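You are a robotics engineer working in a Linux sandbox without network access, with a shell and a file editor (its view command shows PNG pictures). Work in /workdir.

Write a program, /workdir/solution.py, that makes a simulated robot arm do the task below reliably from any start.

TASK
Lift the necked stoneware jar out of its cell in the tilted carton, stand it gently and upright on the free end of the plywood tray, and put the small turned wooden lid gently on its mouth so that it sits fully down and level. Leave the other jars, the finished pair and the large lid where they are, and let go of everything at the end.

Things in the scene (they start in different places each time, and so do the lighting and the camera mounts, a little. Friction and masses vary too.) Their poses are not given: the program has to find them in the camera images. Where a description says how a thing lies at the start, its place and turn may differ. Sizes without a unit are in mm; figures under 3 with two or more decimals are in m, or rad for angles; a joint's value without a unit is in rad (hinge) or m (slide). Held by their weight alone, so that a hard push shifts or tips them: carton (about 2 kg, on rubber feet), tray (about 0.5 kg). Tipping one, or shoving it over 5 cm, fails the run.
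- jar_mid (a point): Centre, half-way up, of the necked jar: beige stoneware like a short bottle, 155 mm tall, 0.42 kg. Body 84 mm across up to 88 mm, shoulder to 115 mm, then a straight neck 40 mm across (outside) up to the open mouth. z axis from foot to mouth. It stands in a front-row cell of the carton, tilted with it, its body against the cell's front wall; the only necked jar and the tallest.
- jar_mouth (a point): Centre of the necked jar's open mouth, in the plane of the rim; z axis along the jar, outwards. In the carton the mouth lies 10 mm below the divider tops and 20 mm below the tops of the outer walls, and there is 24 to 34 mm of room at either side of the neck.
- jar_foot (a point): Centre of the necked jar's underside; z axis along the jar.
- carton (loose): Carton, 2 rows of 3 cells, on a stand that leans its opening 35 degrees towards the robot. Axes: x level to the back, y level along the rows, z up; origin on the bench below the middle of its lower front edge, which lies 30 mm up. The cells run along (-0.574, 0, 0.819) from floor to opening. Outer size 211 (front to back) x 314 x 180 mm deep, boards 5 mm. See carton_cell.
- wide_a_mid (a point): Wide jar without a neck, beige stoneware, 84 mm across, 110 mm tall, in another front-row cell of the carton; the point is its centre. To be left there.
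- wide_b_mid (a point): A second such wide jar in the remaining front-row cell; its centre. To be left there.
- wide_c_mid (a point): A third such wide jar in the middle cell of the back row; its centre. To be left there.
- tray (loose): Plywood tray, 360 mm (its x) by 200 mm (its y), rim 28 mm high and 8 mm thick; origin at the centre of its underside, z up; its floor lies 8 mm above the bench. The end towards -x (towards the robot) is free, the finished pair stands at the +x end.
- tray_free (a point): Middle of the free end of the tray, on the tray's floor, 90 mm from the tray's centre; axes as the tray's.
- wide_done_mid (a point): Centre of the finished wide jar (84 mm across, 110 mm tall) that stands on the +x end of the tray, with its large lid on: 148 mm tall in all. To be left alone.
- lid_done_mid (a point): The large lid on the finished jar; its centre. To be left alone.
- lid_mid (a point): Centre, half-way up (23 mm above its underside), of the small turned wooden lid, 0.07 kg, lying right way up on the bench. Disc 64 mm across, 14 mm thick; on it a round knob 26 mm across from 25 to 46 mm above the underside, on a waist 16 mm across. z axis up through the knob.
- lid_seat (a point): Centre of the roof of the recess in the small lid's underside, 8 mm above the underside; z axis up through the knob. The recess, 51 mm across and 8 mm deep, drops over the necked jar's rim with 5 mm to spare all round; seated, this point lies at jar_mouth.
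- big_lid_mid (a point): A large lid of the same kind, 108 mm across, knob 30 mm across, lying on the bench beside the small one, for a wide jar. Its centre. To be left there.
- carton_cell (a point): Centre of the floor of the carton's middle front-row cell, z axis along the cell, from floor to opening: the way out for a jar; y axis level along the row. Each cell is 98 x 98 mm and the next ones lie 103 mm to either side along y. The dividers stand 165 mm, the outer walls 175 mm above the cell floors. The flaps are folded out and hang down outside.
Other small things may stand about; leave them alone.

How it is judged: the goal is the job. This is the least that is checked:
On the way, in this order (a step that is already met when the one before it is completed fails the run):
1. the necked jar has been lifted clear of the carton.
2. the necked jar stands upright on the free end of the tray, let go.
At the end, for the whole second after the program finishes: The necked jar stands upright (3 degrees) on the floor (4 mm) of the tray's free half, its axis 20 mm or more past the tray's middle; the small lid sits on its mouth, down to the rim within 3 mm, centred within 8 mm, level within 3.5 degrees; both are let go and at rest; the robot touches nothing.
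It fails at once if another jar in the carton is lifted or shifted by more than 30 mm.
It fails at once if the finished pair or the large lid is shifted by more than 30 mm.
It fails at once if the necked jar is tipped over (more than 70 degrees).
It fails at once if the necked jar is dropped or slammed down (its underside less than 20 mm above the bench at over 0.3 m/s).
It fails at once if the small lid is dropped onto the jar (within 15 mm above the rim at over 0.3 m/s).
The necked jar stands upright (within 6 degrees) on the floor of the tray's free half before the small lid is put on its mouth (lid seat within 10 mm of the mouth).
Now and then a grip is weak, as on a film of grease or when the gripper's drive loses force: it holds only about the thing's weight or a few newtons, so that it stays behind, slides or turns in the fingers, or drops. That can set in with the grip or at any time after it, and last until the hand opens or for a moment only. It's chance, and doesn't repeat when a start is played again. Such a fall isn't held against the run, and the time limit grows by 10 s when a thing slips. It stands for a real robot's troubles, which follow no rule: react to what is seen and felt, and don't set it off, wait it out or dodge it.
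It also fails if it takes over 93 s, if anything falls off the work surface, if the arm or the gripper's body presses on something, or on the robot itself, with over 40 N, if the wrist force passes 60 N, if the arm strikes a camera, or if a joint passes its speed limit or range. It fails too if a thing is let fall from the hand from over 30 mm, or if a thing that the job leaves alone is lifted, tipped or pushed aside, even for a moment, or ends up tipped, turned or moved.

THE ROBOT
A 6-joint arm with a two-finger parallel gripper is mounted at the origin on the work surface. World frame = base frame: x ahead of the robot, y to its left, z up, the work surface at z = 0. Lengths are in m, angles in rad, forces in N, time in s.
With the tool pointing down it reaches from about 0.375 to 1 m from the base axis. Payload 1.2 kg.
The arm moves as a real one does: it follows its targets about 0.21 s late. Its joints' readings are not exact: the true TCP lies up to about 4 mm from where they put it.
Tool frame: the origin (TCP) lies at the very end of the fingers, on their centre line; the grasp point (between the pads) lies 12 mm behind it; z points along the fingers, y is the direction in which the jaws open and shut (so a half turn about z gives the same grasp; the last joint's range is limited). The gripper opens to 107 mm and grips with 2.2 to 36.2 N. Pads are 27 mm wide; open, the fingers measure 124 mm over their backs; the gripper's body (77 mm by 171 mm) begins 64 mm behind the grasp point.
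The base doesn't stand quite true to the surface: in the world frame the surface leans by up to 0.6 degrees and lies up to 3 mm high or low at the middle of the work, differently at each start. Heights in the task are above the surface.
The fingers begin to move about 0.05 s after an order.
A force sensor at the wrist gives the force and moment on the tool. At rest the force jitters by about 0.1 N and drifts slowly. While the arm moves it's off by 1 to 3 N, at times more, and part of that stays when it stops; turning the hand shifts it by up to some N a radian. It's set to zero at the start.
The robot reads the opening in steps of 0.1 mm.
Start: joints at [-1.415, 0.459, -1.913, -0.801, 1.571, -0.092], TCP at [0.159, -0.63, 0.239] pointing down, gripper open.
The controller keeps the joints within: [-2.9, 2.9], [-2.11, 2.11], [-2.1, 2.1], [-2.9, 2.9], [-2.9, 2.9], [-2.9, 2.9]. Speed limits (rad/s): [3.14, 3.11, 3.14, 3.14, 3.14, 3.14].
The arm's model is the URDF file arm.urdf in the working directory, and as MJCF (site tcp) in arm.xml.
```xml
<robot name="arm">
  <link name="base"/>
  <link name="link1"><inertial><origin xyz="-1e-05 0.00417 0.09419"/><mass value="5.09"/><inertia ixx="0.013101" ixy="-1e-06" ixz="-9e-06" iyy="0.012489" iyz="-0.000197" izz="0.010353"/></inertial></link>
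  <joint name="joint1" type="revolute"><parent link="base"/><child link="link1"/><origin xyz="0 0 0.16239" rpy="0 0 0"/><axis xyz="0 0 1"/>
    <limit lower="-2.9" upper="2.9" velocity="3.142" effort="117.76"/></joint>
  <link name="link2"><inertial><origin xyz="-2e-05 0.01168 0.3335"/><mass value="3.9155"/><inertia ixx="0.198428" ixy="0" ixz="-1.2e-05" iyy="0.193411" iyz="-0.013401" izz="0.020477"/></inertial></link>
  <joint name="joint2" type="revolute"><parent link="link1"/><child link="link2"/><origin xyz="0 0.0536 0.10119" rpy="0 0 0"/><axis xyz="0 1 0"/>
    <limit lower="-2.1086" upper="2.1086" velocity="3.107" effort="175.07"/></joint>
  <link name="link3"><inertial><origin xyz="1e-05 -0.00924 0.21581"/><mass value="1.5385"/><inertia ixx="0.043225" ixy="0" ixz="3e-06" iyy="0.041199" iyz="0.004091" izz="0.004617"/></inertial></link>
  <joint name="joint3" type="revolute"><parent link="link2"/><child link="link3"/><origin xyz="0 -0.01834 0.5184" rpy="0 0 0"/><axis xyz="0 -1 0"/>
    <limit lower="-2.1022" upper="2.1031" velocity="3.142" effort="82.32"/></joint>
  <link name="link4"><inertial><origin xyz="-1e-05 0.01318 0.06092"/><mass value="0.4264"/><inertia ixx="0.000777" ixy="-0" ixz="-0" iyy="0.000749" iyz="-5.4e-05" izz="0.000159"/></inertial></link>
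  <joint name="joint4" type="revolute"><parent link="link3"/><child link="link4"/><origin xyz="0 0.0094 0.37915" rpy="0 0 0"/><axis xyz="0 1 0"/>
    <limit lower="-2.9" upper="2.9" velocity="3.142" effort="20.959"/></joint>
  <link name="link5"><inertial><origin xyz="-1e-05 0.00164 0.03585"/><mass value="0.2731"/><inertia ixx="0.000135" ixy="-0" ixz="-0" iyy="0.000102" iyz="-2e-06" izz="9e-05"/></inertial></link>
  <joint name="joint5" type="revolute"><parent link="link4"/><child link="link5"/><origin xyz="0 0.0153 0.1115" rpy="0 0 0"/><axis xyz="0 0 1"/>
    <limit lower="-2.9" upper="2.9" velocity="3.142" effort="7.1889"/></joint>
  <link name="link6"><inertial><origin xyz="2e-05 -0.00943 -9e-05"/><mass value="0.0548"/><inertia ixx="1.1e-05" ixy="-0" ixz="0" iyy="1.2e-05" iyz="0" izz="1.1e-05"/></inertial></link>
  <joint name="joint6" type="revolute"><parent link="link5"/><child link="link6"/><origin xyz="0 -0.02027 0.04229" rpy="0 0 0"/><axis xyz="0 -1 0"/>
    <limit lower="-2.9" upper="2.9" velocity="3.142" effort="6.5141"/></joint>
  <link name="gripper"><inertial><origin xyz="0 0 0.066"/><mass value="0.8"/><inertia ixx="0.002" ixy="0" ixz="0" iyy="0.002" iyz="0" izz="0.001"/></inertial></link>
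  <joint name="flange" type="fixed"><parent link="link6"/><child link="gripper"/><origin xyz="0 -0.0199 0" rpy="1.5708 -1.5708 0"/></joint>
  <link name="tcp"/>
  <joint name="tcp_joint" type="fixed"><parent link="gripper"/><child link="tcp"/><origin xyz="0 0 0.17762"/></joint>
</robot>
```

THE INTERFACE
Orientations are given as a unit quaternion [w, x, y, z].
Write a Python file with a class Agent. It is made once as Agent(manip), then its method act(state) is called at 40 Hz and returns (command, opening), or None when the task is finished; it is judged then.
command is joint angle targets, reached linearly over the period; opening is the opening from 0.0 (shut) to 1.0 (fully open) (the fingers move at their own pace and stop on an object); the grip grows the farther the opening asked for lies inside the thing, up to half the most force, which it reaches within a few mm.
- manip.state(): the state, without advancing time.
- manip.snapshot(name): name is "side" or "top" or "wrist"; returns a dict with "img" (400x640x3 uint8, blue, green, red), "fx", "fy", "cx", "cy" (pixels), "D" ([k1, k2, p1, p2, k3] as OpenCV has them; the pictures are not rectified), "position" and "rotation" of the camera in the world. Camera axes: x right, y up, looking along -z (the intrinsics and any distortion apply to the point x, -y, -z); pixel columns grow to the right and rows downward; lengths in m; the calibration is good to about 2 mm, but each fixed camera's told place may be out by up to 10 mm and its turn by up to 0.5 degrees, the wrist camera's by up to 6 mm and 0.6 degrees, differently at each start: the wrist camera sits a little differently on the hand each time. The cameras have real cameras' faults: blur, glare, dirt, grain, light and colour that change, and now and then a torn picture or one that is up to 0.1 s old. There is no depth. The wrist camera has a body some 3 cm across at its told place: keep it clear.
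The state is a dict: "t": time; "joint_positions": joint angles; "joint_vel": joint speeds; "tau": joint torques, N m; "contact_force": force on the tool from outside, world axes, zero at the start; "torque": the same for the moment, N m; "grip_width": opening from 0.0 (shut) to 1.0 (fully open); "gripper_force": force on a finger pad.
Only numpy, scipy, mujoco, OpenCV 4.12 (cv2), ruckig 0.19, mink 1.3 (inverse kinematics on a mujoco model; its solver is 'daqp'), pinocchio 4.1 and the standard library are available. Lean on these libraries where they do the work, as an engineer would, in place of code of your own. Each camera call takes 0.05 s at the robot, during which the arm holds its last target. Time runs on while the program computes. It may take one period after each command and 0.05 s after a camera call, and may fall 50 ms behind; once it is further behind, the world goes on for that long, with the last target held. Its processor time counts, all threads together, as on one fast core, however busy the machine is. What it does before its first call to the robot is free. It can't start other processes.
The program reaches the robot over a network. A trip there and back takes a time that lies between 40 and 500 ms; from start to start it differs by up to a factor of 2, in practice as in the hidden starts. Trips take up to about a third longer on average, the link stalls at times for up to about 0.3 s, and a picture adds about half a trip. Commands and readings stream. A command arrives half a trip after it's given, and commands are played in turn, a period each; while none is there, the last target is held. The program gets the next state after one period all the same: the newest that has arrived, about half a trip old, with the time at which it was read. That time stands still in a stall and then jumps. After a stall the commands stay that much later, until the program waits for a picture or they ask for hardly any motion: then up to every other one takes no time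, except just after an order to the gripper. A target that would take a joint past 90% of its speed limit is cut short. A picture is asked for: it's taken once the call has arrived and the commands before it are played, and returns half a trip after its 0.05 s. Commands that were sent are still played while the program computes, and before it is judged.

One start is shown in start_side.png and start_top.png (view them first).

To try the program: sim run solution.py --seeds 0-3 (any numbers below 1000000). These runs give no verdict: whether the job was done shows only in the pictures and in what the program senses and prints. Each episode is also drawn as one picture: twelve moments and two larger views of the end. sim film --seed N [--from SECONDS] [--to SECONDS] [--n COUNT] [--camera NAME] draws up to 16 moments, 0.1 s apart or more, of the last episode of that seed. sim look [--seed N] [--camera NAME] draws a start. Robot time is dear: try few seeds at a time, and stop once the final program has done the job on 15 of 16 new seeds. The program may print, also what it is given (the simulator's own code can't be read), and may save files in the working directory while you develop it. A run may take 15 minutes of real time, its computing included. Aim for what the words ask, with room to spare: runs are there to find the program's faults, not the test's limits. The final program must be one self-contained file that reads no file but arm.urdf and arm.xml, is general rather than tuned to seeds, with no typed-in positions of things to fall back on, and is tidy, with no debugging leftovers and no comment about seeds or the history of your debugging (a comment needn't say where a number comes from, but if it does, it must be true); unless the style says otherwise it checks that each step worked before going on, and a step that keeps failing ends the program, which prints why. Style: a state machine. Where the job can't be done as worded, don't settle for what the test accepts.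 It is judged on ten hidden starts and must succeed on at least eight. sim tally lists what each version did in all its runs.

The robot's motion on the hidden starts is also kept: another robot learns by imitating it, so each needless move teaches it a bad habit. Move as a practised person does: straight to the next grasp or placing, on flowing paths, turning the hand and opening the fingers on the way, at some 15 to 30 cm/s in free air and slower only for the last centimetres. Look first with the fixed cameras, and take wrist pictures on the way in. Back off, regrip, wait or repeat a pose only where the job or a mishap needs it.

```bash
cd /workdir; ls -la; cat arm.xml; sim --help; nproc
```

View /workdir/start_side.png

View /workdir/start_top.png

```text
total 956
drwxr-xr-x  3 agent agent   4096 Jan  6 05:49 .
drwxr-xr-x 23 root  root    4096 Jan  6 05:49 ..
-rw-r--r--  1 agent agent   3038 Jan  1  1970 arm.urdf
-rw-r--r--  1 agent agent   2074 Jan  1  1970 arm.xml
drwxr-xr-x  2 agent agent   4096 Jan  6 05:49 pics
-rw-r--r--  1 agent agent 467081 Jan  1  1970 start_side.png
-rw-r--r--  1 agent agent 487222 Jan  1  1970 start_top.png
<mujoco model="arm">
  <compiler angle="radian" eulerseq="XYZ"/>
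  <worldbody>
    <body name="link1" pos="0 0 0.16239" euler="0 0 0">
      <joint name="joint1" axis="0 0 1" range="-2.9 2.9" armature="2.62"/>
      <inertial pos="-1e-05 0.00417 0.09419" mass="5.09" fullinertia="0.013101 0.012489 0.010353 -1e-06 -9e-06 -0.000197"/>
      <body name="link2" pos="0 0.0536 0.10119" euler="0 0 0">
        <joint name="joint2" axis="0 1 0" range="-2.1086 2.1086" armature="6.61"/>
        <inertial pos="-2e-05 0.01168 0.3335" mass="3.9155" fullinertia="0.198428 0.193411 0.020477 0 -1.2e-05 -0.013401"/>
        <body name="link3" pos="0 -0.01834 0.5184" euler="0 0 0">
          <joint name="joint3" axis="0 -1 0" range="-2.1022 2.1031" armature="0.94"/>
          <inertial pos="1e-05 -0.00924 0.21581" mass="1.5385" fullinertia="0.043225 0.041199 0.004617 0 3e-06 0.004091"/>
          <body name="link4" pos="0 0.0094 0.37915" euler="0 0 0">
            <joint name="joint4" axis="0 1 0" range="-2.9 2.9" armature="0.122"/>
            <inertial pos="-1e-05 0.01318 0.06092" mass="0.4264" fullinertia="0.000777 0.000749 0.000159 -0 -0 -5.4e-05"/>
            <body name="link5" pos="0 0.0153 0.1115" euler="0 0 0">
              <joint name="joint5" axis="0 0 1" range="-2.9 2.9" armature="0.0224"/>
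              <inertial pos="-1e-05 0.00164 0.03585" mass="0.2731" fullinertia="0.000135 0.000102 9e-05 -0 -0 -2e-06"/>
              <body name="link6" pos="0 -0.02027 0.04229" euler="0 0 0">
                <joint name="joint6" axis="0 -1 0" range="-2.9 2.9" armature="0.013"/>
                <inertial pos="2e-05 -0.00943 -9e-05" mass="0.0548" fullinertia="1.1e-05 1.2e-05 1.1e-05 -0 0 0"/>
                <body name="gripper" pos="0 -0.0199 0" euler="1.5708 -1.5708 0">
                  <inertial pos="0 0 0.066" mass="0.8" diaginertia="0.002 0.002 0.001"/>
                  <site name="tcp" pos="0 0 0.17762"/>
                </body>
              </body>
            </body>
          </body>
        </body>
      </body>
    </body>
  </worldbody>
</mujoco>usage: sim [-h] {run,look,film,tally} ...

positional arguments:
  {run,look,film,tally}

options:
  -h, --help            show this help message and exit
4
```

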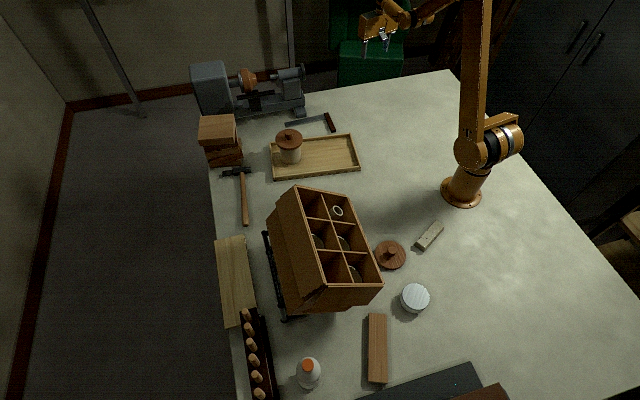

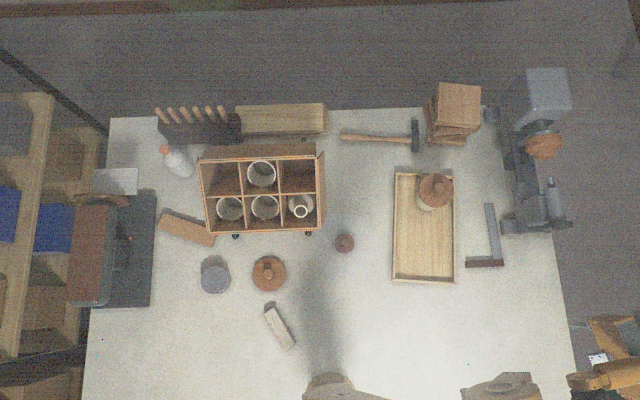

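```bash
cd /workdir; for c in run look film tally; do sim $c --help; done; time sim look --seed 1; ls pics; python3 -c "import matplotlib; print('mpl')"; python3 --version
```

```text
usage: sim run [-h] [--seeds SEEDS] [--film] program

positional arguments:
  program

options:
  -h, --help     show this help message and exit
  --seeds SEEDS
  --film
usage: sim look [-h] [--seed SEED] [--camera CAMERA]

options:
  -h, --help       show this help message and exit
  --seed SEED
  --camera CAMERA
usage: sim film [-h] [--seed SEED] [--from START] [--to STOP] [--n N]
                [--camera CAMERA]

options:
  -h, --help       show this help message and exit
  --seed SEED
  --from START
  --to STOP
  --n N
  --camera CAMERA
usage: sim tally [-h] [program]

positional arguments:
  program

options:
  -h, --help  show this help message and exit
picture: /workdir/pics/look_1.png
look_1.png
Python 3.13.15

real	0m3.646s
user	0m0.028s
sys	0m0.005s
Traceback (most recent call last):
  File "<string>", line 1, in <module>
    import matplotlib; print('mpl')
    ^^^^^^^^^^^^^^^^^
ModuleNotFoundError: No module named 'matplotlib'
```

View /workdir/pics/look_1.png

```bash
cd /workdir; mkdir -p data dev; cat > dev/grab.py <<'E'
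import numpy as np, pickle, time, os
class Agent:
    def __init__(s, m):
        s.m=m
    def act(s, st):
        d={'st':st}
        for n in ['top','side','top','top','wrist']:
            d.setdefault(n,[]).append(s.m.snapshot(n)); print(n, s.m.state()['t'])
        k='%.5f'%d['top'][0]['position'][0]
        for n in ['top','side','wrist']:
            print(n,{a:np.round(b,4).tolist() for a,b in d[n][0].items() if a!='img'})
        print(st, 'KEY',k)
        pickle.dump(d,open('/workdir/data/g_%s.pkl'%k,'wb'))
        return None
E
time sim run dev/grab.py --seeds 0-3; ls data pics
```

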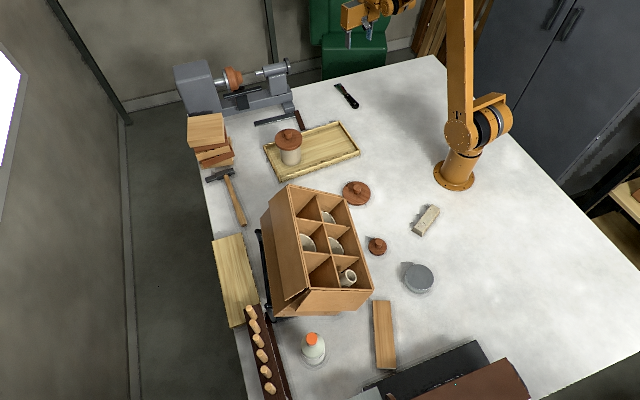

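```text
seed 0: ran (1.99 s)
  peaks (forces smoothed over 0.04 s; joint_speed as a share of its limit): {'wrist_N': 0.02, 'joint_speed': 0.0}
  printed:
    top 0.1167
    side 0.25
    top 0.3917
    top 0.525
    wrist 0.6667
    top {'fx': 381.5944, 'fy': 381.5944, 'cx': 319.5, 'cy': 199.5, 'D': [0.0, 0.0, 0.0, 0.0, 0.0], 'position': [0.3192, -0.0076, 1.2482], 'rotation': [-0.6928, -0.0806, 0.077, 0.7125]}
    side {'fx': 344.0778, 'fy': 344.0778, 'cx': 319.5, 'cy': 199.5, 'D': [-0.0, 0.0, 0.0, 0.0, 0.0], 'position': [0.7832, 0.6061, 1.0666], 'rotation': [0.1446, 0.0548, 0.2918, 0.9439]}
    wrist {'fx': 360.3333, 'fy': 360.1667, 'cx': 320.3333, 'cy': 199.8333, 'D': [-0.028, 0.0185, 0.0, 0.0, 0.0], 'position': [0.1745, -0.7133, 0.3945], 'rotation': [-0.1222, 0.019, -0.1529, 0.9805]}
    {'t': 0.0, 'joint_positions': array([-1.41541845,  0.45911082, -1.91289565, -0.80003224,  1.57079973,
           -0.09244744]), 'joint_vel': array([ 7.30254570e-04, -2.75951536e-04, -1.85487073e-03,  1.03975902e-04,
           -1.28979883e-03,  2.07162059e-05]), 'tau': array([-2.87732430e-02, -2.07942079e+01,  9.03306782e+00, -1.96409592e+00,
           -1.31947929e-03,  1.60919447e-03]), 'contact_force': array([0., 0., 0.]), 'torque': array([-6.05247164e-05, -8.51602096e-04,  5.15142964e-04]), 'gripper_force': 0.0, 'grip_width': 1.000487073810416} KEY 0.31920
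seed 1: ran (1.95 s)
  peaks (forces smoothed over 0.04 s; joint_speed as a share of its limit): {'wrist_N': 0.02, 'joint_speed': 0.0}
  printed:
    top 0.1083
    side 0.2333
    top 0.3667
    top 0.4917
    wrist 0.625
    top {'fx': 381.5944, 'fy': 381.5944, 'cx': 319.5, 'cy': 199.5, 'D': [0.0, 0.0, 0.0, 0.0, 0.0], 'position': [0.307, 0.0121, 1.2654], 'rotation': [-0.6885, -0.0813, 0.0762, 0.7166]}
    side {'fx': 344.0778, 'fy': 344.0778, 'cx': 319.5, 'cy': 199.5, 'D': [-0.0, 0.0, 0.0, 0.0, 0.0], 'position': [0.7916, 0.6265, 1.0732], 'rotation': [0.1678, 0.0509, 0.2949, 0.9393]}
    wrist {'fx': 360.3333, 'fy': 360.1667, 'cx': 320.3333, 'cy': 199.8333, 'D': [-0.028, 0.0185, 0.0, 0.0, 0.0], 'position': [0.1744, -0.7131, 0.3947], 'rotation': [-0.1222, 0.019, -0.1528, 0.9805]}
    {'t': 0.0, 'joint_positions': array([-1.41540212,  0.45852936, -1.9132814 , -0.80005326,  1.57080234,
           -0.09238867]), 'joint_vel': array([-0.00018072,  0.00014732, -0.00123278,  0.0004197 ,  0.00147155,
            0.00096934]), 'tau': array([ 1.80177067e-01, -2.32148032e+01,  8.25853274e+00, -1.96037505e+00,
            1.02727325e-02,  3.81981523e-03]), 'contact_force': array([0., 0., 0.]), 'torque': array([0.00987055, 0.00657999, 0.00371933]), 'gripper_force': 0.0, 'grip_width': 1.000487073810416} KEY 0.30700
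seed 2: ran (2.09 s)
  peaks (forces smoothed over 0.04 s; joint_speed as a share of its limit): {'wrist_N': 0.03, 'joint_speed': 0.0}
  printed:
    top 0.125
    side 0.2833
    top 0.4417
    top 0.6
    wrist 0.7583
    top {'fx': 381.5944, 'fy': 381.5944, 'cx': 319.5, 'cy': 199.5, 'D': [0.0, 0.0, 0.0, 0.0, 0.0], 'position': [0.3092, 0.0177, 1.2723], 'rotation': [-0.667, -0.0795, 0.0836, 0.7361]}
    side {'fx': 344.0778, 'fy': 344.0778, 'cx': 319.5, 'cy': 199.5, 'D': [-0.0, 0.0, 0.0, 0.0, 0.0], 'position': [0.7781, 0.6247, 1.102], 'rotation': [0.137, 0.0418, 0.2882, 0.9468]}
    wrist {'fx': 360.3333, 'fy': 360.1667, 'cx': 320.3333, 'cy': 199.8333, 'D': [-0.028, 0.0185, 0.0, 0.0, 0.0], 'position': [0.1745, -0.7133, 0.3944], 'rotation': [-0.1222, 0.019, -0.1529, 0.9805]}
    {'t': 0.0, 'joint_positions': array([-1.41536523,  0.45913145, -1.91291261, -0.80003434,  1.57078647,
           -0.09237104]), 'joint_vel': array([-0.00027879, -0.00059894,  0.00076263,  0.00025146,  0.00089762,
           -0.0008826 ]), 'tau': array([-7.52026987e-02, -2.07834822e+01,  9.04050830e+00, -1.96487222e+00,
           -3.72799975e-03, -2.96656744e-03]), 'contact_force': array([0., 0., 0.]), 'torque': array([-0.00015152,  0.00143398,  0.00108135]), 'gripper_force': 0.0, 'grip_width': 1.000487073810416} KEY 0.30922
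seed 3: ran (2.07 s)
  peaks (forces smoothed over 0.04 s; joint_speed as a share of its limit): {'wrist_N': 0.02, 'joint_speed': 0.0}
  printed:
    top 0.1167
    side 0.275
    top 0.425
    top 0.5833
    wrist 0.7417
    top {'fx': 381.5944, 'fy': 381.5944, 'cx': 319.5, 'cy': 199.5, 'D': [0.0, 0.0, 0.0, 0.0, 0.0], 'position': [0.3114, 0.0063, 1.2685], 'rotation': [0.7112, 0.076, -0.0699, -0.6954]}
    side {'fx': 344.0778, 'fy': 344.0778, 'cx': 319.5, 'cy': 199.5, 'D': [-0.0, 0.0, 0.0, 0.0, 0.0], 'position': [0.7519, 0.6366, 1.0646], 'rotation': [0.1451, 0.0439, 0.3076, 0.9394]}
    wrist {'fx': 360.3333, 'fy': 360.1667, 'cx': 320.3333, 'cy': 199.8333, 'D': [-0.028, 0.0185, 0.0, 0.0, 0.0], 'position': [0.1745, -0.7133, 0.3944], 'rotation': [-0.1222, 0.019, -0.1529, 0.9805]}
    {'t': 0.0, 'joint_positions': array([-1.4153832 ,  0.45913023, -1.91293489, -0.80003691,  1.57084224,
           -0.09240038]), 'joint_vel': array([-6.26012319e-04,  5.12687342e-04, -2.20150101e-05,  1.04493558e-03,
           -1.57601971e-04, -1.08023144e-03]), 'tau': array([-2.15288667e-01, -2.08852418e+01,  9.00075425e+00, -1.95674379e+00,
           -7.54114649e-03, -7.46560977e-04]), 'contact_force': array([0., 0., 0.]), 'torque': array([-0.00777054,  0.00121708,  0.00592368]), 'gripper_force': 0.0, 'grip_width': 1.000487073810416} KEY 0.31141
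4 run
data:
g_0.30700.pkl
g_0.30922.pkl
g_0.31141.pkl
g_0.31920.pkl

pics:
look_1.png

real	0m8.620s
user	0m0.021s
sys	0m0.012s
```

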